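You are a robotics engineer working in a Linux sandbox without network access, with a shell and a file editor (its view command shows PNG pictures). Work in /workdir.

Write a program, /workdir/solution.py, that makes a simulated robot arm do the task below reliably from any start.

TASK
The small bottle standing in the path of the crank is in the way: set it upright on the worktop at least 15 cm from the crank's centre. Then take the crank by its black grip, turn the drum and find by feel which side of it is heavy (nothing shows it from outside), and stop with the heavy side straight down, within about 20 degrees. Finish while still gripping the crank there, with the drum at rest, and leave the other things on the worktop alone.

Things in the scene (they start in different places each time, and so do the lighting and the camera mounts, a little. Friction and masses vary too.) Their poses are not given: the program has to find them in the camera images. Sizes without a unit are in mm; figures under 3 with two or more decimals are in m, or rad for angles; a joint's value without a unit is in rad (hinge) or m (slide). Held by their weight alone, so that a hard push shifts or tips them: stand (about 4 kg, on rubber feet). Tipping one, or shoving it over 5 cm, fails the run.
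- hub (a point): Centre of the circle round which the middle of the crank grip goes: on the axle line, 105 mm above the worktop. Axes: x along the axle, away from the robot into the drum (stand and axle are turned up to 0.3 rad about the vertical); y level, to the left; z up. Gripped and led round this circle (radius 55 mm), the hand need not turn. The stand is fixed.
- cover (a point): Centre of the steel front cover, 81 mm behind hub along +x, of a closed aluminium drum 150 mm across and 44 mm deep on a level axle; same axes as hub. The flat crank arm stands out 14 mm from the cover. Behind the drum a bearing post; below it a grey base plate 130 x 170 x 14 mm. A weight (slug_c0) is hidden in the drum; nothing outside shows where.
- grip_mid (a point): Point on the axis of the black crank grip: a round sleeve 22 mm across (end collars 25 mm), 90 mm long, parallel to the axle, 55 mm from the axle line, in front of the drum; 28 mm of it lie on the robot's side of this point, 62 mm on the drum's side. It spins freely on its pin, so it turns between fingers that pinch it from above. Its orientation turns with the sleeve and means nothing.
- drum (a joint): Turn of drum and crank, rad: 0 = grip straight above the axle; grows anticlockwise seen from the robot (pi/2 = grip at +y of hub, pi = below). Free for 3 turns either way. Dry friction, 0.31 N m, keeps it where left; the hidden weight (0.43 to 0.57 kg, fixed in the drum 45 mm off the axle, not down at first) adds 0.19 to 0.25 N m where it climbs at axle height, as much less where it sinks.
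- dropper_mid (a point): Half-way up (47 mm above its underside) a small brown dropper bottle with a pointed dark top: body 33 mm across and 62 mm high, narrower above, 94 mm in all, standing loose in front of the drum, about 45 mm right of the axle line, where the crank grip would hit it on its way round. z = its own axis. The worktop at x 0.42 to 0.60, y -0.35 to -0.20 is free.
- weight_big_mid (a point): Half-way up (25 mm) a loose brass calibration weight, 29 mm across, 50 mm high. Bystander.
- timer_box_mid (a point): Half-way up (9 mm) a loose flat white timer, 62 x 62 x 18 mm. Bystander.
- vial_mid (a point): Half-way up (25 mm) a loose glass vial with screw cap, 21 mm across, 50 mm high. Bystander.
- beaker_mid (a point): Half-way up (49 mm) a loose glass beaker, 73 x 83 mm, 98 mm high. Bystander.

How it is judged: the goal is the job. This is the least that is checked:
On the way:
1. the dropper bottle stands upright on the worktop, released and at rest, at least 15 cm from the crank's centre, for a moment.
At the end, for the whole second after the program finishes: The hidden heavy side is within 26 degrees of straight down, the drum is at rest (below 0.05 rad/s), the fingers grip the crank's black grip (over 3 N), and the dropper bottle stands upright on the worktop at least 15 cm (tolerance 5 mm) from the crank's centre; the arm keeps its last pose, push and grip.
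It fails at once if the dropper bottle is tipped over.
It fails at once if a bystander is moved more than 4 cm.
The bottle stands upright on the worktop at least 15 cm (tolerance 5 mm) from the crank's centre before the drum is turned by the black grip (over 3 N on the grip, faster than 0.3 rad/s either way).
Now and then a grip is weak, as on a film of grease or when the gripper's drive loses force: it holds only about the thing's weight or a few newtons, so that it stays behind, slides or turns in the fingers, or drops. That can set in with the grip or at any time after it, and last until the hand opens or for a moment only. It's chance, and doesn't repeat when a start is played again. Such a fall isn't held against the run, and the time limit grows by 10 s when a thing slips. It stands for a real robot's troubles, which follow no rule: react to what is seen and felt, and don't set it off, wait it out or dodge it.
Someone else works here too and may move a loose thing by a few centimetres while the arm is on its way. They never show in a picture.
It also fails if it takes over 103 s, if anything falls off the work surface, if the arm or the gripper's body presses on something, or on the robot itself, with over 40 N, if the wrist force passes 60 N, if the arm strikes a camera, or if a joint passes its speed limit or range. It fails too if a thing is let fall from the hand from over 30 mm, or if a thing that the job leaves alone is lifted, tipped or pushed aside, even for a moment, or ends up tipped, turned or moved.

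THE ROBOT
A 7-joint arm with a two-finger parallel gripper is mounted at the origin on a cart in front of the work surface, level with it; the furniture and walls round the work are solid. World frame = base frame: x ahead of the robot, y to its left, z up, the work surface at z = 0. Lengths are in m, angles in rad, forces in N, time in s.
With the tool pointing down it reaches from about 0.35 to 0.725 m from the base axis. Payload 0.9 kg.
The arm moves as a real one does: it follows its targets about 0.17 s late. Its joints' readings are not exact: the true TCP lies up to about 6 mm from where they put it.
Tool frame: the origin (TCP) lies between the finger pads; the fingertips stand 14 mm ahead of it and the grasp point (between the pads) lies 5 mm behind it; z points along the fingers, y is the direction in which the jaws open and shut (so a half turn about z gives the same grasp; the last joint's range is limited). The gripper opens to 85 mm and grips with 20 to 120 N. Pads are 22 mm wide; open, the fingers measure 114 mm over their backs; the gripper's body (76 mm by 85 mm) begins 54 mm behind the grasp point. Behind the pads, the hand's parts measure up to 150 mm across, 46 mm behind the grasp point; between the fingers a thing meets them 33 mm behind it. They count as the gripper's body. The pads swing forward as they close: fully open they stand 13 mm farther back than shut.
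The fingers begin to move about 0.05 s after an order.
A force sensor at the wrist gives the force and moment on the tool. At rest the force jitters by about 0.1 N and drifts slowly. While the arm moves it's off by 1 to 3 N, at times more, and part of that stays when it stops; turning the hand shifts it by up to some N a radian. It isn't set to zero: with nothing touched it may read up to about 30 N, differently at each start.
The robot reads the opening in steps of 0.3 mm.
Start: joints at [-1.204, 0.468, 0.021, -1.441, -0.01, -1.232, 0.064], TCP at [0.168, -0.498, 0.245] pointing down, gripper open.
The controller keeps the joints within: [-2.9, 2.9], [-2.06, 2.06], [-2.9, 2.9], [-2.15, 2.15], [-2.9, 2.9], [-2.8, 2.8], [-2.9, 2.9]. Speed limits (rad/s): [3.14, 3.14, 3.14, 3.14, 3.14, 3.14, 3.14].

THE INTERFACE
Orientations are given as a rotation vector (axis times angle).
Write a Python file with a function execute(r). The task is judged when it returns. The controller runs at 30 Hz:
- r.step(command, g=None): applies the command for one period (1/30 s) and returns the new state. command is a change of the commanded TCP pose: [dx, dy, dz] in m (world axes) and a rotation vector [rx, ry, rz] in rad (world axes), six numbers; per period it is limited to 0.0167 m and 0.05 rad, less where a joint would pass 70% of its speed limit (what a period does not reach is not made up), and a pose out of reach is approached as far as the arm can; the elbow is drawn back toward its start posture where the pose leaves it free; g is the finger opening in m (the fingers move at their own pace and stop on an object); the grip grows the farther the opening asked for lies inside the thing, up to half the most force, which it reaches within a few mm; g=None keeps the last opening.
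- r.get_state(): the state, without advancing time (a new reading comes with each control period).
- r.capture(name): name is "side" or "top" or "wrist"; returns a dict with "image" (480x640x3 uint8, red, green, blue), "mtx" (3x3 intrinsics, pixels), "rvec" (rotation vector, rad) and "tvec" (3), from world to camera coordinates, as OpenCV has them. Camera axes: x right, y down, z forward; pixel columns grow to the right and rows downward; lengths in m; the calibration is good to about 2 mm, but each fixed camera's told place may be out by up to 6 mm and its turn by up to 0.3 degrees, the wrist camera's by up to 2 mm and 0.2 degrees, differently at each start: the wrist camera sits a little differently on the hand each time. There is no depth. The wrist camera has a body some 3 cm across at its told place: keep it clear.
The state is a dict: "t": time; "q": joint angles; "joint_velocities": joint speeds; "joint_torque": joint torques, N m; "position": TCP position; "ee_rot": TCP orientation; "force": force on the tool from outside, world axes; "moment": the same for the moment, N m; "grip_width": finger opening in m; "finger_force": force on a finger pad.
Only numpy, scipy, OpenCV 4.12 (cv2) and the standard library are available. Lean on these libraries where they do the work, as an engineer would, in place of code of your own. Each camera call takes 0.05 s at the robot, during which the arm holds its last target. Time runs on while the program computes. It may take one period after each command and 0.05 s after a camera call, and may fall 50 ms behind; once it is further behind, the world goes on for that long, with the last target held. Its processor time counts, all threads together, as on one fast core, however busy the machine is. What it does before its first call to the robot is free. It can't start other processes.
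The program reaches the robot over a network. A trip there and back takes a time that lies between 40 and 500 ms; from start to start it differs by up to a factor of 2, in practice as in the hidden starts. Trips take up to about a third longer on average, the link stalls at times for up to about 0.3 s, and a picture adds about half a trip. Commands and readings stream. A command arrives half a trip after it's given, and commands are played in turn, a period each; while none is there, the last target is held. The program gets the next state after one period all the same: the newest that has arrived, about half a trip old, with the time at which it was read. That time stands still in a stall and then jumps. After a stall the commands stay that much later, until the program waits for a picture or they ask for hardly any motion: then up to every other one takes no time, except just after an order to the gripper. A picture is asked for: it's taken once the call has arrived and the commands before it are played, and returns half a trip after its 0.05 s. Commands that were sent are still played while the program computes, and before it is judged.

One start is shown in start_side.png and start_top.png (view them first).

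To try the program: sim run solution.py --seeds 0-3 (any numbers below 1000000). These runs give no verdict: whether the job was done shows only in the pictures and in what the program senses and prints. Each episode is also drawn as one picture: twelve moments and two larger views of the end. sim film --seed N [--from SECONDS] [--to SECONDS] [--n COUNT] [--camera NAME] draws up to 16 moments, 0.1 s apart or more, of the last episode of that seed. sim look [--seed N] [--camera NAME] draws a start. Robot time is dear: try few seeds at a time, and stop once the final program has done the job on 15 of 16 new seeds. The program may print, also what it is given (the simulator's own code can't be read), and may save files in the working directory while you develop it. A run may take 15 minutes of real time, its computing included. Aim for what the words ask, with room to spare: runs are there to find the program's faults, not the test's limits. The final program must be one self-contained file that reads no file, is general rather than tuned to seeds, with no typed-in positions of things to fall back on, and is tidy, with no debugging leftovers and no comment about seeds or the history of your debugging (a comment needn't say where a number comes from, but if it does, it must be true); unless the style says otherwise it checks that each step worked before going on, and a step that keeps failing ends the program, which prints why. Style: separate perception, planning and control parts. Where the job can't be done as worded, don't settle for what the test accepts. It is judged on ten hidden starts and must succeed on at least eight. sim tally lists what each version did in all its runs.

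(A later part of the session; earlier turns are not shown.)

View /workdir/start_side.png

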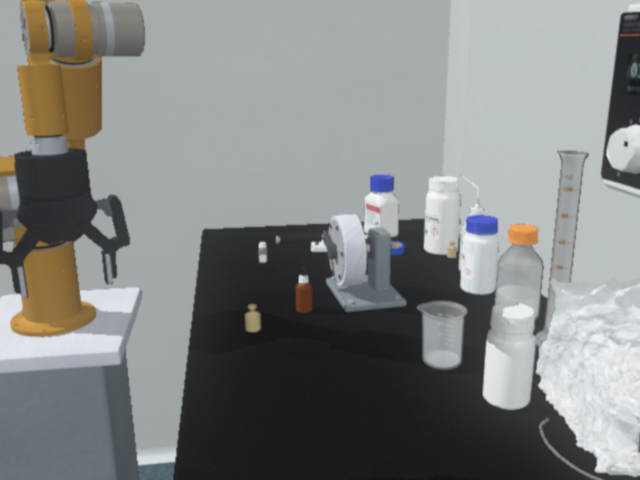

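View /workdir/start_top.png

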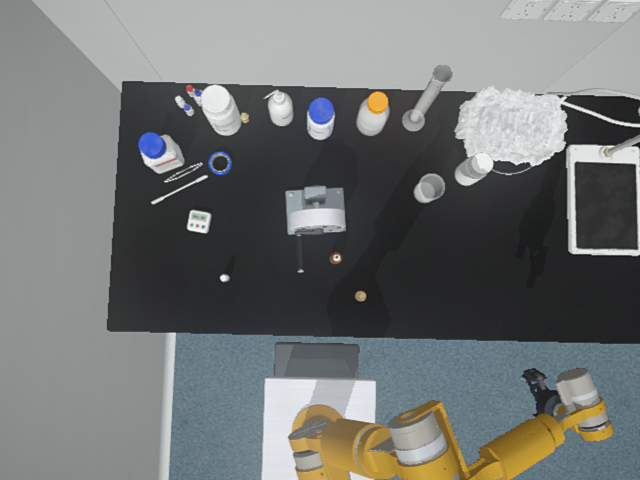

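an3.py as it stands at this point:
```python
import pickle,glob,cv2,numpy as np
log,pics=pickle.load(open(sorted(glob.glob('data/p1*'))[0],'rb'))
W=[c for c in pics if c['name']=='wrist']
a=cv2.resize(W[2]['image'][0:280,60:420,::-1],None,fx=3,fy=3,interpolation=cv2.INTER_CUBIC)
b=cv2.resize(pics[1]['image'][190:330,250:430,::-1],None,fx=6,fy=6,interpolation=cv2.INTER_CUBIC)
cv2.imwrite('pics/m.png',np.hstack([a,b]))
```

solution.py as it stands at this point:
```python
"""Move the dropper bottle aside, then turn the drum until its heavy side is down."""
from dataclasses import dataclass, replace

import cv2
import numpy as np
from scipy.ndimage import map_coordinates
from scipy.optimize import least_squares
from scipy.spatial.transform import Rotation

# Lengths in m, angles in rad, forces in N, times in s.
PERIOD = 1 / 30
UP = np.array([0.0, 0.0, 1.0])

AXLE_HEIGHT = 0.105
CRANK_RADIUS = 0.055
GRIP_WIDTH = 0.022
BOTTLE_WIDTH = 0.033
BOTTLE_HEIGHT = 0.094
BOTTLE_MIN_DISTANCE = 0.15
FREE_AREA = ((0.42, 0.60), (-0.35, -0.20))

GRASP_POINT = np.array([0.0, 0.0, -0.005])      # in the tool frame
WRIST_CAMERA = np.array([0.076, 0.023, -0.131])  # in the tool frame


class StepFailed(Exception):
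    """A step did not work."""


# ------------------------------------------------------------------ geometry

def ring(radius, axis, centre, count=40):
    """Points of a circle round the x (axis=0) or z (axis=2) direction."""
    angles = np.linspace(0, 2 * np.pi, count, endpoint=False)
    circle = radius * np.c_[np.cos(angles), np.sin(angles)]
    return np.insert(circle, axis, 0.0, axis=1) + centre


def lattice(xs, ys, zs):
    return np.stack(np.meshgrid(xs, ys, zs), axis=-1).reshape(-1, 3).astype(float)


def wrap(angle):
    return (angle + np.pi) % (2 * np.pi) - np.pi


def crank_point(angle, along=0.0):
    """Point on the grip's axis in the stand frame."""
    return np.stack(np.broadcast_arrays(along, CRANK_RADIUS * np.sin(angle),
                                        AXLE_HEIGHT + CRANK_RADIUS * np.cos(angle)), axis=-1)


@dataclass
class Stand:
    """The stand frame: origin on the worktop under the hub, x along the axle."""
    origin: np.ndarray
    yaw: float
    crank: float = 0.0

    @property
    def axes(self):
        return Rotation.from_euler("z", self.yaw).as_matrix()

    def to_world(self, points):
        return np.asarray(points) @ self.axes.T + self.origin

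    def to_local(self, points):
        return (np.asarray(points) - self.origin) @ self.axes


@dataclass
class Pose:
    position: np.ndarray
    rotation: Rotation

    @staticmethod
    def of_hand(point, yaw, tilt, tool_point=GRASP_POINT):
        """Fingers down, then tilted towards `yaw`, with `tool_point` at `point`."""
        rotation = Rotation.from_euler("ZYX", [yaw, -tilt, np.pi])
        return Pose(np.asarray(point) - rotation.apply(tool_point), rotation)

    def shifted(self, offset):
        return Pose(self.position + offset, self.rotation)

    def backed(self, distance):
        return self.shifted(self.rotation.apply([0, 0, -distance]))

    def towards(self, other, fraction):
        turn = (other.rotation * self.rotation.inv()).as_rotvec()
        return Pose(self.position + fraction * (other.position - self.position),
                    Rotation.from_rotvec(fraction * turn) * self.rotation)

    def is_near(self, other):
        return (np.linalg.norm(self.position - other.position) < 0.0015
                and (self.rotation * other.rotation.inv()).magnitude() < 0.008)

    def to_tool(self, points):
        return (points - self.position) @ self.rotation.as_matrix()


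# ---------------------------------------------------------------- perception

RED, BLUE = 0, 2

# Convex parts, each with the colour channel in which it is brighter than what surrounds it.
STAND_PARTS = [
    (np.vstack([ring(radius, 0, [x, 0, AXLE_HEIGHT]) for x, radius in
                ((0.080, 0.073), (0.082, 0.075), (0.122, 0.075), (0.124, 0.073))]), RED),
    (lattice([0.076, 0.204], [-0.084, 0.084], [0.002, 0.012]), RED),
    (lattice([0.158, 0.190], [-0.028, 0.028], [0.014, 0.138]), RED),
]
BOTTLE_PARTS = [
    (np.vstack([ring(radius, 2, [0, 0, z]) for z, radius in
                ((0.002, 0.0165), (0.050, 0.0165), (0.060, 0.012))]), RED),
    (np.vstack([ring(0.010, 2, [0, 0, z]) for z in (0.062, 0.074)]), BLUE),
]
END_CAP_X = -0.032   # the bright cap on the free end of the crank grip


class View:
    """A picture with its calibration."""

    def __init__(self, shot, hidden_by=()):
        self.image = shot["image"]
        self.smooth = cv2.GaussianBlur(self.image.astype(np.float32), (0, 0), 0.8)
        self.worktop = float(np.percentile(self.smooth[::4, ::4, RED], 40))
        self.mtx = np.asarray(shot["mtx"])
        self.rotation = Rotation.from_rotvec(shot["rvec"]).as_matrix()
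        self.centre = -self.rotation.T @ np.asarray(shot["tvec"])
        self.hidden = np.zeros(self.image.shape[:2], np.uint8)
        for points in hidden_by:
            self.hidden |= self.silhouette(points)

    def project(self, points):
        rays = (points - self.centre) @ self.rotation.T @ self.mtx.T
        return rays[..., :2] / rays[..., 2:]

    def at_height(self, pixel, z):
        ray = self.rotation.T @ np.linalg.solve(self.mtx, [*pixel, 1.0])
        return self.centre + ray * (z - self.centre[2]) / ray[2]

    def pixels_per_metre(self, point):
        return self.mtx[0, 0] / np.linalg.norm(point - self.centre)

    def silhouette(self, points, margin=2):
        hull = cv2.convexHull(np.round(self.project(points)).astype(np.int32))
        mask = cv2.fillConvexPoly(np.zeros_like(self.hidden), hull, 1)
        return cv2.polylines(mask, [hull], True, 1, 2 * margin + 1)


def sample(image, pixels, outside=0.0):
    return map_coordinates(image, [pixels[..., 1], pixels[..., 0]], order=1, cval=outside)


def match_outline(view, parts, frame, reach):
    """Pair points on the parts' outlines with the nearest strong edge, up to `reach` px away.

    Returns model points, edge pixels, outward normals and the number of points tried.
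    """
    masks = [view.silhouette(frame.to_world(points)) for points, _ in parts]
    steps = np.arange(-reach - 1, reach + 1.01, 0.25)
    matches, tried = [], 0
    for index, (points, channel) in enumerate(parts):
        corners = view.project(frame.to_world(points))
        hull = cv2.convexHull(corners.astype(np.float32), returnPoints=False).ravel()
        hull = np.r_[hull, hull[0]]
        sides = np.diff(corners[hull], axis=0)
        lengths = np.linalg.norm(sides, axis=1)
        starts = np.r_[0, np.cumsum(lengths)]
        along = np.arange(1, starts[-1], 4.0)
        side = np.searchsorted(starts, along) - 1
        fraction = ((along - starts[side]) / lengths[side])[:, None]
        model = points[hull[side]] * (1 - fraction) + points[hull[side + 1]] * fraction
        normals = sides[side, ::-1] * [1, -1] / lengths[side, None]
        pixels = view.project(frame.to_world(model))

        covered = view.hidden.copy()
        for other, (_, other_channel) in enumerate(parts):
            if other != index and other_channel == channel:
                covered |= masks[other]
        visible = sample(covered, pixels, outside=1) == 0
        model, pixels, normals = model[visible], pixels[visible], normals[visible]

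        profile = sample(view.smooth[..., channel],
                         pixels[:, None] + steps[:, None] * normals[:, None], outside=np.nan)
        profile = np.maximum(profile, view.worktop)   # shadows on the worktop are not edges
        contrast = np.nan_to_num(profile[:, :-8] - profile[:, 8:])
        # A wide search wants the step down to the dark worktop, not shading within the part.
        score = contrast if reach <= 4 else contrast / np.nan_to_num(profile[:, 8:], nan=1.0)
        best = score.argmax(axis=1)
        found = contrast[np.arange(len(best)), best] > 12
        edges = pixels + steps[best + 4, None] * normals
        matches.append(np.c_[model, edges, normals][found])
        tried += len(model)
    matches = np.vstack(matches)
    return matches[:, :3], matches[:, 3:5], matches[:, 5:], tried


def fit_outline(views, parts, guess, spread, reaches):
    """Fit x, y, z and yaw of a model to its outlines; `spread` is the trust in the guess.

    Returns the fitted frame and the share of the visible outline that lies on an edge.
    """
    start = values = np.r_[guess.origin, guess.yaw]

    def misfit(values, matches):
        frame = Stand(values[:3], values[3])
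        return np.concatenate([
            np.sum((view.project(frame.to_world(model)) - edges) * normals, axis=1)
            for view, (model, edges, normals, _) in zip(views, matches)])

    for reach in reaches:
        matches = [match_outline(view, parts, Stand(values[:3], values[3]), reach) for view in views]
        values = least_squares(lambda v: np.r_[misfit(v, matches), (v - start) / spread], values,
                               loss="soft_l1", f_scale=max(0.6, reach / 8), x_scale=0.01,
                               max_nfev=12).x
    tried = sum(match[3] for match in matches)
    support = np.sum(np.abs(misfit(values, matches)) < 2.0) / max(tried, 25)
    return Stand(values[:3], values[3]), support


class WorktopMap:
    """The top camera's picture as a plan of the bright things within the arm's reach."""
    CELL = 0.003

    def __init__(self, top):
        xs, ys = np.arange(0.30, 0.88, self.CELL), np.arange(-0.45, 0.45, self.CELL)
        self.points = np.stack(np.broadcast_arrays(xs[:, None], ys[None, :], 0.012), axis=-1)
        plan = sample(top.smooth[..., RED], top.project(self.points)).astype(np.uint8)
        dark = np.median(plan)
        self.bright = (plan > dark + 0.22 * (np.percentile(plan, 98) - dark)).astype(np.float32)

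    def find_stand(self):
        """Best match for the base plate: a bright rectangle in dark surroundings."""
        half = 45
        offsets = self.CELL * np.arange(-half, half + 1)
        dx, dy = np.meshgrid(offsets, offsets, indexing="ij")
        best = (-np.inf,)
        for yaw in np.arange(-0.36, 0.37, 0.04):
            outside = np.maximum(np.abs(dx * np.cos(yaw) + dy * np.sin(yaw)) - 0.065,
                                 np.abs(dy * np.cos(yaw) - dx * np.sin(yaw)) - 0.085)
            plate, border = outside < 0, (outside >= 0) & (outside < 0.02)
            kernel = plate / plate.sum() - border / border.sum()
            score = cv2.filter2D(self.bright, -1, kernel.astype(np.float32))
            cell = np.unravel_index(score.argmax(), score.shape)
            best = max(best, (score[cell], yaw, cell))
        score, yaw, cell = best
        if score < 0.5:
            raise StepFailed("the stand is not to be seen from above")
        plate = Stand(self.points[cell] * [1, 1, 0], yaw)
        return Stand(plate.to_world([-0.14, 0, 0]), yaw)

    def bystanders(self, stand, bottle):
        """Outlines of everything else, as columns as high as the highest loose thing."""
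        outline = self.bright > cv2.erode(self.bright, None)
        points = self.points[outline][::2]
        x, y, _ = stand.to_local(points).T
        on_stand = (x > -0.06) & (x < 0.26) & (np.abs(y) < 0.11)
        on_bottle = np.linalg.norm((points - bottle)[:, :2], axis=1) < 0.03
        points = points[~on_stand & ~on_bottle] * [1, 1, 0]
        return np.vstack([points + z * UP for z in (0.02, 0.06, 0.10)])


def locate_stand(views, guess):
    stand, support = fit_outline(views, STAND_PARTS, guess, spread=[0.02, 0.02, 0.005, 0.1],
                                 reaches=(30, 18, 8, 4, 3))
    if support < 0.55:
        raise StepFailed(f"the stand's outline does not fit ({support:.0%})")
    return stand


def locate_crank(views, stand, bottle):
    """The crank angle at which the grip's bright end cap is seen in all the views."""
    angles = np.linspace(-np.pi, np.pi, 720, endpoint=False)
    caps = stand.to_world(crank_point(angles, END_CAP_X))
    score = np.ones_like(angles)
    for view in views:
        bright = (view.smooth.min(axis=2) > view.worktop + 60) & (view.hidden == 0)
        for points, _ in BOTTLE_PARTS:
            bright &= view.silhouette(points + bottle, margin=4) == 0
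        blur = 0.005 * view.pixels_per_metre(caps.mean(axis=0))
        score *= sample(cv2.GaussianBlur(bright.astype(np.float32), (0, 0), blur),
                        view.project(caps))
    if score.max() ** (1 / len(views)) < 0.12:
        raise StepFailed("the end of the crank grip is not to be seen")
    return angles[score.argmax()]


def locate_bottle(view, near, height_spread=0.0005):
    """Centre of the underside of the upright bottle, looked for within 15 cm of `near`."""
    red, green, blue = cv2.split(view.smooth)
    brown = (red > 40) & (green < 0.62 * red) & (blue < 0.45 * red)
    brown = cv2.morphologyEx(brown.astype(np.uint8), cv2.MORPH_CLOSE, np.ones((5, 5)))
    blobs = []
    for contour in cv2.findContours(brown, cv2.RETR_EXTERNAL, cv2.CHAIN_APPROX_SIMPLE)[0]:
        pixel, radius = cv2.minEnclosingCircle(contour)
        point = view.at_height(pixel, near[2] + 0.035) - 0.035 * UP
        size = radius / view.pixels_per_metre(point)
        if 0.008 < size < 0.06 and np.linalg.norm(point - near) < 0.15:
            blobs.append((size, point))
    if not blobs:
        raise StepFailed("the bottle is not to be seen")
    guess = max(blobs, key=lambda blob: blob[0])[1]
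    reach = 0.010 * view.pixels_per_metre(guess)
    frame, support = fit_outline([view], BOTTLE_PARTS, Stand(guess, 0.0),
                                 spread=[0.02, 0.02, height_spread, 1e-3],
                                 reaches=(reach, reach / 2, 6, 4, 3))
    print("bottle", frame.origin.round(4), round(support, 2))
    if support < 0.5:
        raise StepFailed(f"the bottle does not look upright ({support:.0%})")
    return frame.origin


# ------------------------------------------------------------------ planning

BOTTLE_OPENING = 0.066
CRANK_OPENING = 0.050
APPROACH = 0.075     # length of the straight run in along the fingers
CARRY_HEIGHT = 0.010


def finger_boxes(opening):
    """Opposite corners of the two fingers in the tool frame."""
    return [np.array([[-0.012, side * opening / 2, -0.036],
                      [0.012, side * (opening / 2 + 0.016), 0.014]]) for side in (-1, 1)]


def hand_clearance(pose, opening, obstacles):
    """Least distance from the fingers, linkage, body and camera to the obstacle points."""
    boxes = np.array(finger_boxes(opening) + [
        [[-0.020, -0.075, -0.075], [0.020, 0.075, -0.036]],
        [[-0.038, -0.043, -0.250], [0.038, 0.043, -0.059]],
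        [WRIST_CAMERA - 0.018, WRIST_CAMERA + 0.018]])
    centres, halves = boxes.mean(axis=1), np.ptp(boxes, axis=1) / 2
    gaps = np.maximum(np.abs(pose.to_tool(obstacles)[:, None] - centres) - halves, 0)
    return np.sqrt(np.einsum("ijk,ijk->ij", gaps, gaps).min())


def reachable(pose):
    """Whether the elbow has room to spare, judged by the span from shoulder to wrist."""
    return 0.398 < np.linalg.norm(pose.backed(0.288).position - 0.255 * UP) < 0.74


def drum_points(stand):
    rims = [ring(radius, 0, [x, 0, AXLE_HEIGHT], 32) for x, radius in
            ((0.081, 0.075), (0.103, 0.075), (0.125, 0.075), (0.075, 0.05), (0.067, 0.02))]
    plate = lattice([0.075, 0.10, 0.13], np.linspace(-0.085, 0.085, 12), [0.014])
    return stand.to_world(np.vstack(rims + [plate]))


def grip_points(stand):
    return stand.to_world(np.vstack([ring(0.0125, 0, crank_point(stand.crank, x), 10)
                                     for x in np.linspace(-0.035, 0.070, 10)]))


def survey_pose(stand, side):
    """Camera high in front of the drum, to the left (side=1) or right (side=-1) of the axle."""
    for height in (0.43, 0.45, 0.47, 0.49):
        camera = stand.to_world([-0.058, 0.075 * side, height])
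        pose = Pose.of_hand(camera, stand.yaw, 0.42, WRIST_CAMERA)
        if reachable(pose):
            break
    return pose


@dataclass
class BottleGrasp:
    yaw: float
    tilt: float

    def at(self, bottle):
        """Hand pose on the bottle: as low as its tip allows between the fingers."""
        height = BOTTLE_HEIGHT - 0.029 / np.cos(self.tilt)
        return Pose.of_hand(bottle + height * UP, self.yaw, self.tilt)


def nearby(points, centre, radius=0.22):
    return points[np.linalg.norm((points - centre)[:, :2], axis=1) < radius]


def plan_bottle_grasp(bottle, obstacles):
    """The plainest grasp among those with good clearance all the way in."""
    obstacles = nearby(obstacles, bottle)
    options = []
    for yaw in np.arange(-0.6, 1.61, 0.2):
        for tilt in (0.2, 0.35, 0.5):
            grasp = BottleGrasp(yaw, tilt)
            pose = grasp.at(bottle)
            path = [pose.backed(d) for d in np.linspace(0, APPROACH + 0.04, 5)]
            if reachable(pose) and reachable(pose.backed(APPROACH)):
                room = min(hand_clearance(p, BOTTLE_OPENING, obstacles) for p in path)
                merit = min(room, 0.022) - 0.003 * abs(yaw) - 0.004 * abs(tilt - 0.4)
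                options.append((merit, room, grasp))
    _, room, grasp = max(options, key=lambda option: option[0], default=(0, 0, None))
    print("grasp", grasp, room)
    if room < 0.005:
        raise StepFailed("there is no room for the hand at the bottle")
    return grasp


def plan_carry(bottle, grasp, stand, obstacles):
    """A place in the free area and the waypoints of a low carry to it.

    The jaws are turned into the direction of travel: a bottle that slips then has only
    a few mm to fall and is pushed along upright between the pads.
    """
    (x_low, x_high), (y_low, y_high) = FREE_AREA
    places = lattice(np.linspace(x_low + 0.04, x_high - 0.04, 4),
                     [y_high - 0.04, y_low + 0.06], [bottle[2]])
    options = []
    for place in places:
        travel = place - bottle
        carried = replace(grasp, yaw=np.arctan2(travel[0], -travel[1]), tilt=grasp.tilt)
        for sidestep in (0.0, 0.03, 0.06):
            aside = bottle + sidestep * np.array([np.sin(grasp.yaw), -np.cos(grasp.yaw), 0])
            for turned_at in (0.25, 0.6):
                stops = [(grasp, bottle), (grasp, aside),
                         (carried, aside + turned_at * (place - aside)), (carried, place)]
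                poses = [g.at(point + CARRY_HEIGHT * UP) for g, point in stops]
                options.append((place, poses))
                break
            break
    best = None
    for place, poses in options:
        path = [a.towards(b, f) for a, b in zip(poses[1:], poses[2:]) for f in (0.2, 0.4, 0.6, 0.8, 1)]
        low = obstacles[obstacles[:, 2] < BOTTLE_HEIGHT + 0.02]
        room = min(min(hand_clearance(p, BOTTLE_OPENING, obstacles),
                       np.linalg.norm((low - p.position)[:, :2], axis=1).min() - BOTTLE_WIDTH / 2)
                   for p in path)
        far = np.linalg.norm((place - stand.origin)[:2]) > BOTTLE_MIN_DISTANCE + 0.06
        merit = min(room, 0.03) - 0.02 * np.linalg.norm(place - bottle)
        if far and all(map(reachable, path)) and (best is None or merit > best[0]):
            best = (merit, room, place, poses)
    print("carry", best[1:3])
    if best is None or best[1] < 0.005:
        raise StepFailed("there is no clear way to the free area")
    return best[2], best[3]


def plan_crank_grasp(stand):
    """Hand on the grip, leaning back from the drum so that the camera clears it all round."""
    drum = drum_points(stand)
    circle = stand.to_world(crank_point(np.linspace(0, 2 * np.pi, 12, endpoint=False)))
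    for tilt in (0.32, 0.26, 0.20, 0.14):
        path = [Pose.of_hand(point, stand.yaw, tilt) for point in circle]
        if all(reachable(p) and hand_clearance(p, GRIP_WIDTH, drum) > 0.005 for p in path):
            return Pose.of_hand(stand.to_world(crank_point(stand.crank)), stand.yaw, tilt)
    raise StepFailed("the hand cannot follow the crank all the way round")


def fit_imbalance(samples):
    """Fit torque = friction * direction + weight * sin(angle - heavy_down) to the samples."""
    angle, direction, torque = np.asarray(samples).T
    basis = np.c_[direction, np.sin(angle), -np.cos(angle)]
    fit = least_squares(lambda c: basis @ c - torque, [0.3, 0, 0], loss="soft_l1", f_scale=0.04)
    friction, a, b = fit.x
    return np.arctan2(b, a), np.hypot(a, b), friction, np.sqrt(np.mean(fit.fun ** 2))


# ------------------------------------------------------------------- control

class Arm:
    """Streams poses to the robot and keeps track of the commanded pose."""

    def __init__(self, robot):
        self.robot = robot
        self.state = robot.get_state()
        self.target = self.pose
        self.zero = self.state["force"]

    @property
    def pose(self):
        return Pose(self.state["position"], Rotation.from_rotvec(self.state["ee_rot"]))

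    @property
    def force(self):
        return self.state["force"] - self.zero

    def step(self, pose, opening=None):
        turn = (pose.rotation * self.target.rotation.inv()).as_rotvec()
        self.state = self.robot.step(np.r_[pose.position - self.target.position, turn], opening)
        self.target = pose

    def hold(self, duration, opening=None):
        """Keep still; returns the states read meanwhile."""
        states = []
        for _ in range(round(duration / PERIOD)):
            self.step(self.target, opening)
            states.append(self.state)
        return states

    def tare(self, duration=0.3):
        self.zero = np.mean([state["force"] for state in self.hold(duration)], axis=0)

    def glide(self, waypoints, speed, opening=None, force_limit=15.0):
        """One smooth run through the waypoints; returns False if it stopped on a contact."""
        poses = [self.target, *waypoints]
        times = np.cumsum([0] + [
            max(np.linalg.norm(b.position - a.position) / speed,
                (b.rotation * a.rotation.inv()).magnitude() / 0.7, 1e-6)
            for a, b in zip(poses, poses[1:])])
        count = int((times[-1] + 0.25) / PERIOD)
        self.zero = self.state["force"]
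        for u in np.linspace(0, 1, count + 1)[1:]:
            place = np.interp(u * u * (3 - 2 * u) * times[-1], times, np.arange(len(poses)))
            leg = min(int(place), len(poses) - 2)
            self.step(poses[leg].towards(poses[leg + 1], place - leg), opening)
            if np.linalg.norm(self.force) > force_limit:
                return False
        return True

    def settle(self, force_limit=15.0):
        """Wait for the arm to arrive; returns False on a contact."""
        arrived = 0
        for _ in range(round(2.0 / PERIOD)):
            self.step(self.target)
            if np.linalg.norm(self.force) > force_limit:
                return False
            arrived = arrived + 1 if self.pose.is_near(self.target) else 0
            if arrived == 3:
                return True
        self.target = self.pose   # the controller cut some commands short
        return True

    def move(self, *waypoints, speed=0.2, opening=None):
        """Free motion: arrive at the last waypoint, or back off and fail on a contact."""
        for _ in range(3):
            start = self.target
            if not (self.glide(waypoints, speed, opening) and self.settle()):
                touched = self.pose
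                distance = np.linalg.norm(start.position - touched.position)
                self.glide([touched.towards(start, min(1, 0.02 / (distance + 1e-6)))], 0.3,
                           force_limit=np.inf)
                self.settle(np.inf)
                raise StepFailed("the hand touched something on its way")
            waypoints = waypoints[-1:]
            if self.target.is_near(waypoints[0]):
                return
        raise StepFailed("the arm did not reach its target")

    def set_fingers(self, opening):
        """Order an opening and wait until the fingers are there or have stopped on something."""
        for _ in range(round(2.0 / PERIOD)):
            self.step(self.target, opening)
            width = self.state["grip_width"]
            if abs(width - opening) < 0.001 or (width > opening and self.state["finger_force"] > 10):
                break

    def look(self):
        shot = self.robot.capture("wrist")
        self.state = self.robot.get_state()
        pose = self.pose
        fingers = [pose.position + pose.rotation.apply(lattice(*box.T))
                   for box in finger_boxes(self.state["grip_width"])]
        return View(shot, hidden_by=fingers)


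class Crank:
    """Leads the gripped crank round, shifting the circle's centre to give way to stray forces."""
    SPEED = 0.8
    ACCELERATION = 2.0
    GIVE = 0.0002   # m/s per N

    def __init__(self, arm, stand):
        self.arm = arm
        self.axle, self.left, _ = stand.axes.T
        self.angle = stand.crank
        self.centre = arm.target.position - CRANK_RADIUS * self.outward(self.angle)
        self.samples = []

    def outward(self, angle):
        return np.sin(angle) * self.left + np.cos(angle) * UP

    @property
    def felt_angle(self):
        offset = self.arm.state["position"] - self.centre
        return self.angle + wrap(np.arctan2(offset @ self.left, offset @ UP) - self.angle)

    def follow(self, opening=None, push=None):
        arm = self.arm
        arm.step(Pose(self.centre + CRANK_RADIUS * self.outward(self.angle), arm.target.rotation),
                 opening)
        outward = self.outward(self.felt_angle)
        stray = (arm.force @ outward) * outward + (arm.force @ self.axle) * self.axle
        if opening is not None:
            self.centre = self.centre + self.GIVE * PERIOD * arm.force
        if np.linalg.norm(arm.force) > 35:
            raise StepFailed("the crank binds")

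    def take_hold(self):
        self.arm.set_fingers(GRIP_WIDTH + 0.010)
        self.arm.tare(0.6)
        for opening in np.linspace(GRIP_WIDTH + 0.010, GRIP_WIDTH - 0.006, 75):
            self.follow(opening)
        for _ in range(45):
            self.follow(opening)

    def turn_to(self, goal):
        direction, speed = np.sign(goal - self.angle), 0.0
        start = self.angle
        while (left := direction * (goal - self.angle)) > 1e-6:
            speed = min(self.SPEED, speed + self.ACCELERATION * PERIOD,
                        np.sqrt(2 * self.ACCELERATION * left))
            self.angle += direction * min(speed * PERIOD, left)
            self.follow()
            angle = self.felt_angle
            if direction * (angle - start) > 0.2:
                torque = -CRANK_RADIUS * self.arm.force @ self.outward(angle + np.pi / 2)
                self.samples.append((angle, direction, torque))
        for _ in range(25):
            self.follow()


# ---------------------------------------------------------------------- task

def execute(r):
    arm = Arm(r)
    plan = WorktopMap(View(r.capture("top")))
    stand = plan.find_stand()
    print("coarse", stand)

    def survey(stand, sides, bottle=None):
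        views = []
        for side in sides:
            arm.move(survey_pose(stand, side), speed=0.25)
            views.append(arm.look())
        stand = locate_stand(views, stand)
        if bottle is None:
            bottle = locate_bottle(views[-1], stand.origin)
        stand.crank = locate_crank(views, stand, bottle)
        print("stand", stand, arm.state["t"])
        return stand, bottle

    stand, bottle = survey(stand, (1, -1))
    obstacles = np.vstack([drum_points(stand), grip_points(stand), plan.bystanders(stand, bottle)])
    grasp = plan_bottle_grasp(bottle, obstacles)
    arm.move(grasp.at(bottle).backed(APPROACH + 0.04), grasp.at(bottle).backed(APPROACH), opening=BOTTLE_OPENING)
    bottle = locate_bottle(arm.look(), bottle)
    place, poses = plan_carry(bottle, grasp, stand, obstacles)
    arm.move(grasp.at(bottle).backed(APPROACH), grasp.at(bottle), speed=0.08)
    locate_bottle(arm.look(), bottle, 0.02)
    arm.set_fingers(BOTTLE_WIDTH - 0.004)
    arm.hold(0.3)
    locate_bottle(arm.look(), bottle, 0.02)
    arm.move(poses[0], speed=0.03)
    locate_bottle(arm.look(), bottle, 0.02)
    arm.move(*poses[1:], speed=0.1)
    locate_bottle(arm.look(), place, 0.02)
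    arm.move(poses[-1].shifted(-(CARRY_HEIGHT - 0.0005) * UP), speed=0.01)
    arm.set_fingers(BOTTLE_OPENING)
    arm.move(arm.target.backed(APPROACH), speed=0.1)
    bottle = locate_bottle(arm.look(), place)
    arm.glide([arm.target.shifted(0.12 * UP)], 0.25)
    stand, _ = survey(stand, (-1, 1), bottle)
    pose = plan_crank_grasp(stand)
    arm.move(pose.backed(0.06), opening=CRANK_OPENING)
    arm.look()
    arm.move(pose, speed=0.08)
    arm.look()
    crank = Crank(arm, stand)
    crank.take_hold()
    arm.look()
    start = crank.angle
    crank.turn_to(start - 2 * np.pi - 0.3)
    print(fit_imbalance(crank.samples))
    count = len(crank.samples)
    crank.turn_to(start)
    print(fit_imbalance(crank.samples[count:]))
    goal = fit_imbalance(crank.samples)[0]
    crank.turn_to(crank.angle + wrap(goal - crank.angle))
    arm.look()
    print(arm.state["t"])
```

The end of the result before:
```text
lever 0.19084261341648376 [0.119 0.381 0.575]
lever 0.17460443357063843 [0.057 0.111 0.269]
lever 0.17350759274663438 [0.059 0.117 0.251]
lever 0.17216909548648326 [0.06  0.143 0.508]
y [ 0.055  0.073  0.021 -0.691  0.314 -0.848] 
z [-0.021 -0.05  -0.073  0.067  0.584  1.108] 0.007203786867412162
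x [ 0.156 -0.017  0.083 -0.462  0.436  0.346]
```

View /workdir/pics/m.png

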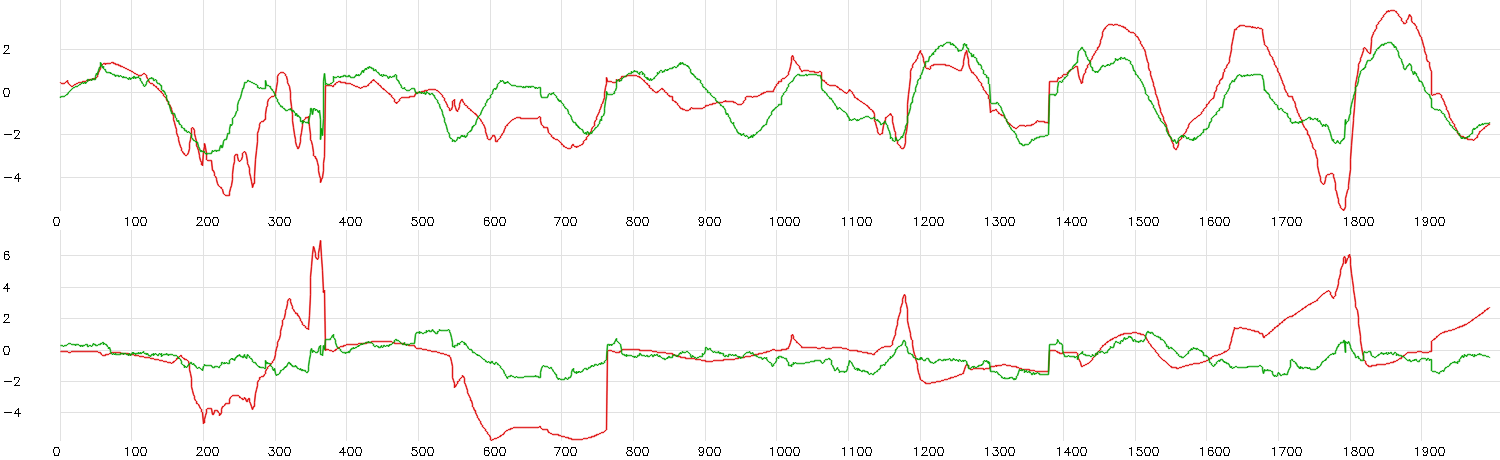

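```bash
cd /workdir; python3 - <<'E'
s=open('solution.py').read()
head=s[:s.index("# ------------------------------------------------------------------ planning")]
head=head.replace('''    print("bottle", frame.origin.round(4), round(support, 2))
''','')
head=head.replace('''    def __init__(self, shot, hidden_by=()):''','''    def __init__(self, shot, hidden_by=(), shift=0.0):''')
head=head.replace('''np.asarray(shot["tvec"])''','''np.asarray(shot["tvec"]) + shift''')
head=head.rstrip()+'''


def slipped_in_hand(before, after, bottle):
    """Whether the bottle's top has moved in the wrist picture since it stood at `bottle`."""
    u, v = np.round(before.project(bottle + 0.075 * UP)).astype(int)
    half, margin = 36, 14
    patch = cv2.getRectSubPix(before.smooth[..., BLUE], (2 * half,) * 2, (int(u), int(v)))
    window = cv2.getRectSubPix(after.smooth[..., BLUE], (2 * (half + margin),) * 2, (int(u), int(v)))
    _, likeness, _, corner = cv2.minMaxLoc(cv2.matchTemplate(window, patch, cv2.TM_CCOEFF_NORMED))
    print("in hand", round(likeness, 2), np.subtract(corner, margin))
    return likeness < 0.5 or np.linalg.norm(np.subtract(corner, margin)) > 3.5


'''
tail='''# ------------------------------------------------------------------ planning

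BOTTLE_OPENING = 0.066
CRANK_OPENING = 0.050
APPROACH = 0.075     # length of the straight run in along the fingers
CARRY_HEIGHT = 0.009
SWEEP = 1.45         # the drum is felt this far to either side of "grip up"


def finger_boxes(opening):
    """Opposite corners of the two fingers in the tool frame."""
    return [np.array([[-0.012, side * opening / 2, -0.036],
                      [0.012, side * (opening / 2 + 0.016), 0.014]]) for side in (-1, 1)]


def hand_clearance(pose, opening, points):
    """Least distance from the fingers, linkage, body and camera to the points."""
    boxes = np.array(finger_boxes(opening) + [
        [[-0.020, -0.075, -0.075], [0.020, 0.075, -0.036]],
        [[-0.038, -0.043, -0.250], [0.038, 0.043, -0.059]],
        [WRIST_CAMERA - 0.018, WRIST_CAMERA + 0.018]])
    centres, halves = boxes.mean(axis=1), np.ptp(boxes, axis=1) / 2
    gaps = np.maximum(np.abs(pose.to_tool(points)[:, None] - centres) - halves, 0)
    return np.sqrt(np.einsum("ijk,ijk->ij", gaps, gaps).min(initial=1.0))


def reachable(pose):
    """Whether the elbow has room to spare, judged by the span from shoulder to wrist."""
    return 0.398 < np.linalg.norm(pose.backed(0.288).position - 0.255 * UP) < 0.74


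def drum_points(stand):
    rims = [ring(radius, 0, [x, 0, AXLE_HEIGHT], 32) for x, radius in
            ((0.081, 0.075), (0.103, 0.075), (0.125, 0.075), (0.075, 0.05), (0.067, 0.02))]
    plate = lattice([0.075, 0.10, 0.13], np.linspace(-0.085, 0.085, 12), [0.014])
    return stand.to_world(np.vstack(rims + [plate]))


class Obstacles:
    """Points on the stand and on the bystanders; the latter count as nearer, as they may move."""
    LOOSE_DISCOUNT = 3.0

    def __init__(self, stand, bystanders):
        grip = [ring(0.0125, 0, crank_point(stand.crank, x), 10)
                for x in np.linspace(-0.035, 0.070, 10)]
        fixed = np.vstack([drum_points(stand), stand.to_world(np.vstack(grip))])
        self.groups = ((fixed, 1.0), (bystanders, self.LOOSE_DISCOUNT))

    def room(self, pose, opening, with_bottle=False):
        least = np.inf
        for points, discount in self.groups:
            spans = np.linalg.norm((points - pose.position)[:, :2], axis=1)
            room = hand_clearance(pose, opening, points[spans < 0.2])
            if with_bottle:
                low = points[:, 2] < BOTTLE_HEIGHT + CARRY_HEIGHT
                room = min(room, spans[low].min(initial=1.0) - BOTTLE_WIDTH / 2)
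            least = min(least, room / discount)
        return least


def survey_pose(stand, side):
    """Camera high in front of the drum, to the left (side=1) or right (side=-1) of the axle."""
    for height in (0.43, 0.45, 0.47, 0.49):
        camera = stand.to_world([-0.058, 0.075 * side, height])
        pose = Pose.of_hand(camera, stand.yaw, 0.42, WRIST_CAMERA)
        if reachable(pose):
            break
    return pose


@dataclass
class BottleGrasp:
    yaw: float
    tilt: float

    def at(self, bottle):
        """Hand pose on the bottle: as low as its tip allows between the fingers."""
        height = BOTTLE_HEIGHT - 0.029 / np.cos(self.tilt)
        return Pose.of_hand(bottle + height * UP, self.yaw, self.tilt)


def plan_bottle_grasp(bottle, obstacles):
    """The plainest grasp among those with good clearance all the way in."""
    options = []
    for yaw, tilt in product(np.arange(-0.6, 1.61, 0.2), (0.2, 0.35, 0.5)):
        grasp = BottleGrasp(yaw, tilt)
        path = [grasp.at(bottle).backed(d) for d in np.linspace(0, 2 * APPROACH, 7)]
        if all(map(reachable, path[:4])):
            room = min(obstacles.room(pose, BOTTLE_OPENING) for pose in path)
            merit = min(room, 0.022) - 0.003 * abs(yaw) - 0.004 * abs(tilt - 0.45)
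            options.append((merit, room, grasp))
    _, room, grasp = max(options, key=lambda option: option[0], default=(0, 0, None))
    print("grasp", grasp, room)
    if room < 0.005:
        raise StepFailed("there is no room for the hand at the bottle")
    return grasp


def plan_carry(bottle, grasp, stand, obstacles):
    """A place in the free area, and the hand's waypoints for a low carry to it.

    The hand travels along the line of its jaws, so that a bottle that slips has only a few
    mm to fall and stays upright between the pads.
    """
    (x_low, x_high), (y_low, y_high) = FREE_AREA
    places = lattice(np.linspace(x_low + 0.04, x_high - 0.04, 3), [y_high - 0.04, y_low + 0.06],
                     [bottle[2]])
    options = []
    for place, bend in product(places, (0.02, 0.05, 0.08)):
        if np.linalg.norm(place - stand.origin) < BOTTLE_MIN_DISTANCE + 0.07:
            continue
        turned = bottle
        for _ in range(3):
            yaw = np.arctan2((place - turned)[0], (turned - place)[1])
            mean_yaw = (yaw + grasp.yaw) / 2
            turned = bottle + bend * np.array([np.sin(mean_yaw), -np.cos(mean_yaw), 0])
        carried = replace(grasp, yaw=yaw)
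        poses = [hold.at(point + CARRY_HEIGHT * UP)
                 for hold, point in ((grasp, bottle), (carried, turned), (carried, place))]
        path = [poses[0].towards(poses[1], f) for f in (0.5, 1.0)]
        path += [poses[1].towards(poses[2], f) for f in (0.1, 0.2, 0.35, 0.55, 0.8, 1.0)]
        path.append(poses[2].backed(APPROACH))
        if all(map(reachable, path)):
            room = min(obstacles.room(pose, BOTTLE_WIDTH, with_bottle=True) for pose in path)
            merit = min(room, 0.025) - 0.02 * (np.linalg.norm(place - bottle) + bend)
            options.append((merit, room, place, poses))
    _, room, place, poses = max(options, key=lambda option: option[0], default=(0, 0, None, None))
    print("carry", room, place)
    if room < 0.005:
        raise StepFailed("there is no clear way to the free area")
    return place, poses


def plan_crank_grasp(stand):
    """Hand on the grip, leaning back from the drum so that the camera clears it all round."""
    drum = drum_points(stand)
    circle = stand.to_world(crank_point(np.linspace(0, 2 * np.pi, 12, endpoint=False)))
    for tilt in (0.32, 0.26, 0.20, 0.14):
        path = [Pose.of_hand(point, stand.yaw, tilt) for point in circle]
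        if all(reachable(p) and hand_clearance(p, GRIP_WIDTH, drum) > 0.005 for p in path):
            return Pose.of_hand(stand.to_world(crank_point(stand.crank)), stand.yaw, tilt)
    raise StepFailed("the hand cannot follow the crank all the way round")


def plan_turn(angle, goal):
    """Where to turn to for `goal`: over the top rather than through the bottom.

    Pulling the grip up from the bottom can lift the stand instead of turning the drum.
    """
    nearest = angle + wrap(goal - angle)
    return nearest if abs(nearest) < np.pi + 0.25 else wrap(goal)


@dataclass
class Imbalance:
    """Torque to turn the drum = friction * direction + weight * sin(angle - heavy_down)."""
    friction: float
    weight: float
    heavy_down: float

    @staticmethod
    def fit(samples):
        angle, direction, torque = np.asarray(samples).T
        basis = np.c_[direction, np.sin(angle), -np.cos(angle)]
        friction, a, b = least_squares(lambda c: basis @ c - torque, [0.3, 0, 0],
                                       loss="soft_l1", f_scale=0.04).x
        return Imbalance(friction, np.hypot(a, b), np.arctan2(b, a))

    def misfit(self, samples):
        angle, direction, torque = np.asarray(samples).T
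        return torque - self.friction * direction - self.weight * np.sin(angle - self.heavy_down)

    def explains(self, samples):
        scatter = np.sqrt(np.mean(self.misfit(samples) ** 2))
        print(self, "scatter", scatter)
        return 0.23 < self.friction < 0.42 and 0.13 < self.weight < 0.33 and scatter < 0.06


# ------------------------------------------------------------------- control

FIRM_GRIP = 25.0


class Arm:
    """Streams poses to the robot and keeps track of the commanded pose."""

    def __init__(self, robot):
        self.robot = robot
        self.state = robot.get_state()
        self.target = self.pose
        self.zero = self.state["force"]
        self.camera_error = 0.0   # of the wrist camera's told place, along the jaws

    @property
    def pose(self):
        return Pose(self.state["position"], Rotation.from_rotvec(self.state["ee_rot"]))

    @property
    def force(self):
        return self.state["force"] - self.zero

    def holds(self, width):
        return (self.state["finger_force"] > FIRM_GRIP
                and abs(self.state["grip_width"] - width) < 0.006)

    def step(self, pose, opening=None):
        turn = (pose.rotation * self.target.rotation.inv()).as_rotvec()
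        self.state = self.robot.step(np.r_[pose.position - self.target.position, turn], opening)
        self.target = pose

    def hold(self, duration):
        """Keep still; returns the states read meanwhile."""
        states = []
        for _ in range(round(duration / PERIOD)):
            self.step(self.target)
            states.append(self.state)
        return states

    def tare(self, duration):
        self.zero = np.mean([state["force"] for state in self.hold(duration)], axis=0)

    def glide(self, waypoints, speed, opening=None, stop=lambda: False):
        """One smooth run through the waypoints; returns False if `stop` cut it short."""
        poses = [self.target, *waypoints]
        times = np.cumsum([0] + [
            max(np.linalg.norm(b.position - a.position) / speed,
                (b.rotation * a.rotation.inv()).magnitude() / 0.7, 1e-6)
            for a, b in zip(poses, poses[1:])])
        count = int((times[-1] + 0.25) / PERIOD)
        for u in np.linspace(0, 1, count + 1)[1:]:
            place = np.interp(u * u * (3 - 2 * u) * times[-1], times, np.arange(len(poses)))
            leg = min(int(place), len(poses) - 2)
            self.step(poses[leg].towards(poses[leg + 1], place - leg), opening)
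            if stop():
                return False
        return True

    def settle(self, stop=lambda: False):
        """Wait for the arm to arrive; returns False if `stop` cut it short."""
        arrived = 0
        for _ in range(round(2.0 / PERIOD)):
            self.step(self.target)
            if stop():
                return False
            arrived = arrived + 1 if self.pose.is_near(self.target) else 0
            if arrived == 3:
                return True
        self.target = self.pose   # the controller has dropped part of the commands
        return True

    def move(self, *waypoints, speed=0.2, opening=None):
        """Free motion: arrive at the last waypoint, or back off and fail on a contact."""
        self.zero = self.state["force"]

        def touching():
            return np.linalg.norm(self.force) > 15

        for _ in range(3):
            start = self.target
            if not (self.glide(waypoints, speed, opening, touching) and self.settle(touching)):
                travelled = np.linalg.norm(self.pose.position - start.position)
                self.glide([self.pose.towards(start, 0.02 / max(travelled, 0.02))], 0.3)
                self.settle()
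                raise StepFailed("the hand touched something on its way")
            waypoints = waypoints[-1:]
            if self.target.is_near(waypoints[0]):
                return
        raise StepFailed("the arm did not reach its target")

    def lower(self, depth):
        """Creep straight down by `depth`, or until the load meets the worktop."""
        self.tare(0.2)
        start = self.target
        for lowered in np.r_[np.arange(0, depth, 0.004 * PERIOD), np.full(12, depth)]:
            self.step(start.shifted(-lowered * UP))
            if self.force[2] > 4:
                self.glide([start.shifted((self.pose.position - start.position)[2] * UP)], 0.05)
                break
        self.settle()

    def set_fingers(self, opening):
        """Order an opening and wait until the fingers are there or have closed on something."""
        for _ in range(round(1.5 / PERIOD)):
            self.step(self.target, opening)
            gap = self.state["grip_width"] - opening
            if abs(gap) < 0.001 or (gap > 0 and self.state["finger_force"] > FIRM_GRIP):
                break

    def look(self):
        shot = self.robot.capture("wrist")
        self.state = self.robot.get_state()
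        pose = self.pose
        fingers = [pose.position + pose.rotation.apply(lattice(*box.T))
                   for box in finger_boxes(self.state["grip_width"])]
        return View(shot, fingers, pose.rotation.apply([0, -self.camera_error, 0]))


class Crank:
    """Leads the crank grip round its circle and feels the torque that takes."""
    SPEED = 0.55
    ACCELERATION = 1.5
    GIVE = np.array([0.00005, 0.00025, 0.00006])   # m/s per N in stand axes; the arm is softest in y
    MOST_GIVE = 0.004
    PRESS = 4.0   # downward load that keeps the stand on its feet

    def __init__(self, arm, stand):
        self.arm = arm
        self.axes = stand.axes
        self.angle = wrap(stand.crank)
        self.centre = arm.target.position - self.axes @ (CRANK_RADIUS * self.outward(self.angle))
        self.given = np.zeros(3)
        self.force = np.zeros(3)   # smoothed, in stand axes

    @staticmethod
    def outward(angle):
        return np.array([0.0, np.sin(angle), np.cos(angle)])

    @property
    def felt_angle(self):
        _, y, z = (self.arm.state["position"] - self.centre) @ self.axes
        return self.angle + wrap(np.arctan2(y, z) - self.angle)

    def _step(self, stray_force, opening=None):
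        self.given = np.clip(self.given + self.GIVE * PERIOD * stray_force,
                             -self.MOST_GIVE, self.MOST_GIVE)
        offset = self.axes @ (CRANK_RADIUS * self.outward(self.angle) + self.given)
        self.arm.step(Pose(self.centre + offset, self.arm.target.rotation), opening)
        self.force += 0.3 * (self.arm.force @ self.axes - self.force)

    def _check(self):
        if not self.arm.holds(GRIP_WIDTH):
            raise StepFailed("the hold on the crank grip is weak or lost")
        if self.force[2] < -15.5:
            raise StepFailed("the hand is lifting the stand")
        if abs(self.force[1]) > 18 or np.linalg.norm(self.force) > 30:
            raise StepFailed("the crank binds or has slipped in the fingers")

    def take_hold(self):
        """Zero the sensor with the fingers just clear, then close them slowly, giving way."""
        self.arm.set_fingers(GRIP_WIDTH + 0.010)
        self.arm.tare(0.6)
        for opening in np.linspace(GRIP_WIDTH + 0.008, GRIP_WIDTH - 0.006, 45):
            self._step(self.force, opening)
        self.relax(1.0)
        self.centre = self.centre + self.axes @ self.given
        self.given = np.zeros(3)

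    def relax(self, duration):
        for _ in range(round(duration / PERIOD)):
            self._step(self.force)
        self._check()

    def turn_to(self, goal):
        """Turn to the goal; returns samples (angle, direction, torque) from the way there."""
        start, direction, speed = self.angle, np.sign(goal - self.angle), 0.0
        samples, overtime = [], 0.0
        while overtime < 1.0 and (self.angle != goal or direction * (goal - self.felt_angle) > 0.05):
            left = abs(goal - self.angle)
            speed = min(self.SPEED, speed + self.ACCELERATION * PERIOD,
                        np.sqrt(2 * self.ACCELERATION * left))
            if left > speed * PERIOD:
                self.angle += direction * speed * PERIOD
            else:
                self.angle, overtime = goal, overtime + PERIOD
            outward = self.outward(self.felt_angle)
            stray = (self.force - self.PRESS * UP) @ outward * outward + [self.force[0], 0, 0]
            self._step(stray)
            self._check()
            angle = self.felt_angle
            if direction * (angle - start) > 0.12:
                push = -self.arm.force @ self.axes @ self.outward(angle + np.pi / 2)
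                samples.append((angle, direction, CRANK_RADIUS * push))
        return samples


# ---------------------------------------------------------------------- task

class Job:
    """The steps of the task, and what is known about the scene so far."""

    def __init__(self, robot):
        self.arm = Arm(robot)
        self.worktop = WorktopMap(View(robot.capture("top")))
        self.stand = self.worktop.find_stand()
        self.bottle = None
        self.bystanders = None
        self.imbalance = None

    def run(self):
        self.attempt("find the crank and the bottle", self.find_things)
        self.attempt("set the bottle aside", self.set_bottle_aside, tries=5)
        self.attempt("turn the heavy side down", self.turn_heavy_side_down, tries=4)

    def attempt(self, name, step, tries=3):
        for _ in range(tries):
            try:
                return step()
            except StepFailed as failure:
                print(f"{self.arm.state['t']:.1f} s, trying to {name}: {failure}")
        raise StepFailed(f"could not {name} in {tries} tries")

    def withdraw(self):
        """If the hand is down among the things, open it and draw it back along the fingers."""
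        arm = self.arm
        if arm.target.position[2] < 0.22:
            if arm.state["grip_width"] < CRANK_OPENING - 0.002:
                arm.set_fingers(CRANK_OPENING)
            clear = arm.target.backed(0.04)
            arm.glide([clear, clear.shifted(max(0.24 - clear.position[2], 0) * UP)], 0.2)

    def survey(self, sides):
        """Locate the stand from two sides; returns the views."""
        self.withdraw()
        views = []
        for side in sides:
            self.arm.move(survey_pose(self.stand, side), speed=0.25)
            views.append(self.arm.look())
        self.stand = locate_stand(views, self.stand)
        return views

    def find_things(self):
        views = self.survey((1, -1))
        self.bottle = locate_bottle(views[-1], self.stand.origin)
        self.stand.crank = locate_crank(views, self.stand, self.bottle)
        self.bystanders = self.worktop.bystanders(self.stand, self.bottle)
        print(self.stand, self.bottle)

    def bottle_moved(self, tolerance):
        """Look at the bottle again; returns whether it has moved."""
        before, self.bottle = self.bottle, locate_bottle(self.arm.look(), self.bottle)
        return np.linalg.norm(self.bottle - before) > tolerance

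    def set_bottle_aside(self):
        arm = self.arm
        obstacles = Obstacles(self.stand, self.bystanders)
        if arm.target.position[2] < 0.22:
            self.bottle_moved(0.0)
        while np.linalg.norm(self.bottle - self.stand.origin) < BOTTLE_MIN_DISTANCE + 0.05:
            self.shift_bottle(obstacles)

    def shift_bottle(self, obstacles):
        arm = self.arm
        for _ in range(3):
            grasp = plan_bottle_grasp(self.bottle, obstacles)
            ready = grasp.at(self.bottle).backed(APPROACH)
            near = np.linalg.norm(ready.position - arm.target.position) < 0.01
            arm.move(*([] if near else [ready.backed(0.04)]), ready, opening=BOTTLE_OPENING)
            if not self.bottle_moved(0.006):
                break
        else:
            raise StepFailed("the bottle does not stay in one place")
        place, route = plan_carry(self.bottle, grasp, self.stand, obstacles)
        try:
            arm.move(grasp.at(self.bottle).backed(APPROACH), grasp.at(self.bottle), speed=0.08)
            if self.bottle_moved(0.006):
                raise StepFailed("the bottle is not between the fingers")
            self.carry_bottle(route)
        finally:
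            arm.set_fingers(BOTTLE_OPENING)
            arm.move(arm.target.backed(APPROACH), speed=0.1)
        self.bottle_moved(0.0)

    def carry_bottle(self, route):
        arm = self.arm
        arm.set_fingers(BOTTLE_WIDTH - 0.006)
        arm.hold(0.2)
        if not arm.holds(BOTTLE_WIDTH):
            raise StepFailed("the grip on the bottle is weak")
        gripped = arm.look()
        ...

'''
open('part_head.py','w').write(head);open('part_tail.py','w').write(tail)
E
cat > an10.py <<'E'
import pickle,cv2,numpy as np
rows=[]
for f in ('data/r_216425271.pkl','data/r_216427339.pkl'):
    log,pics=pickle.load(open(f,'rb'));W=[p['image'][250:480,100:400,::-1] for p in pics[3:9]];rows.append(np.hstack(W))
cv2.imwrite('pics/m.png',np.vstack(rows))
E
python3 an10.py
```

View /workdir/pics/m.png

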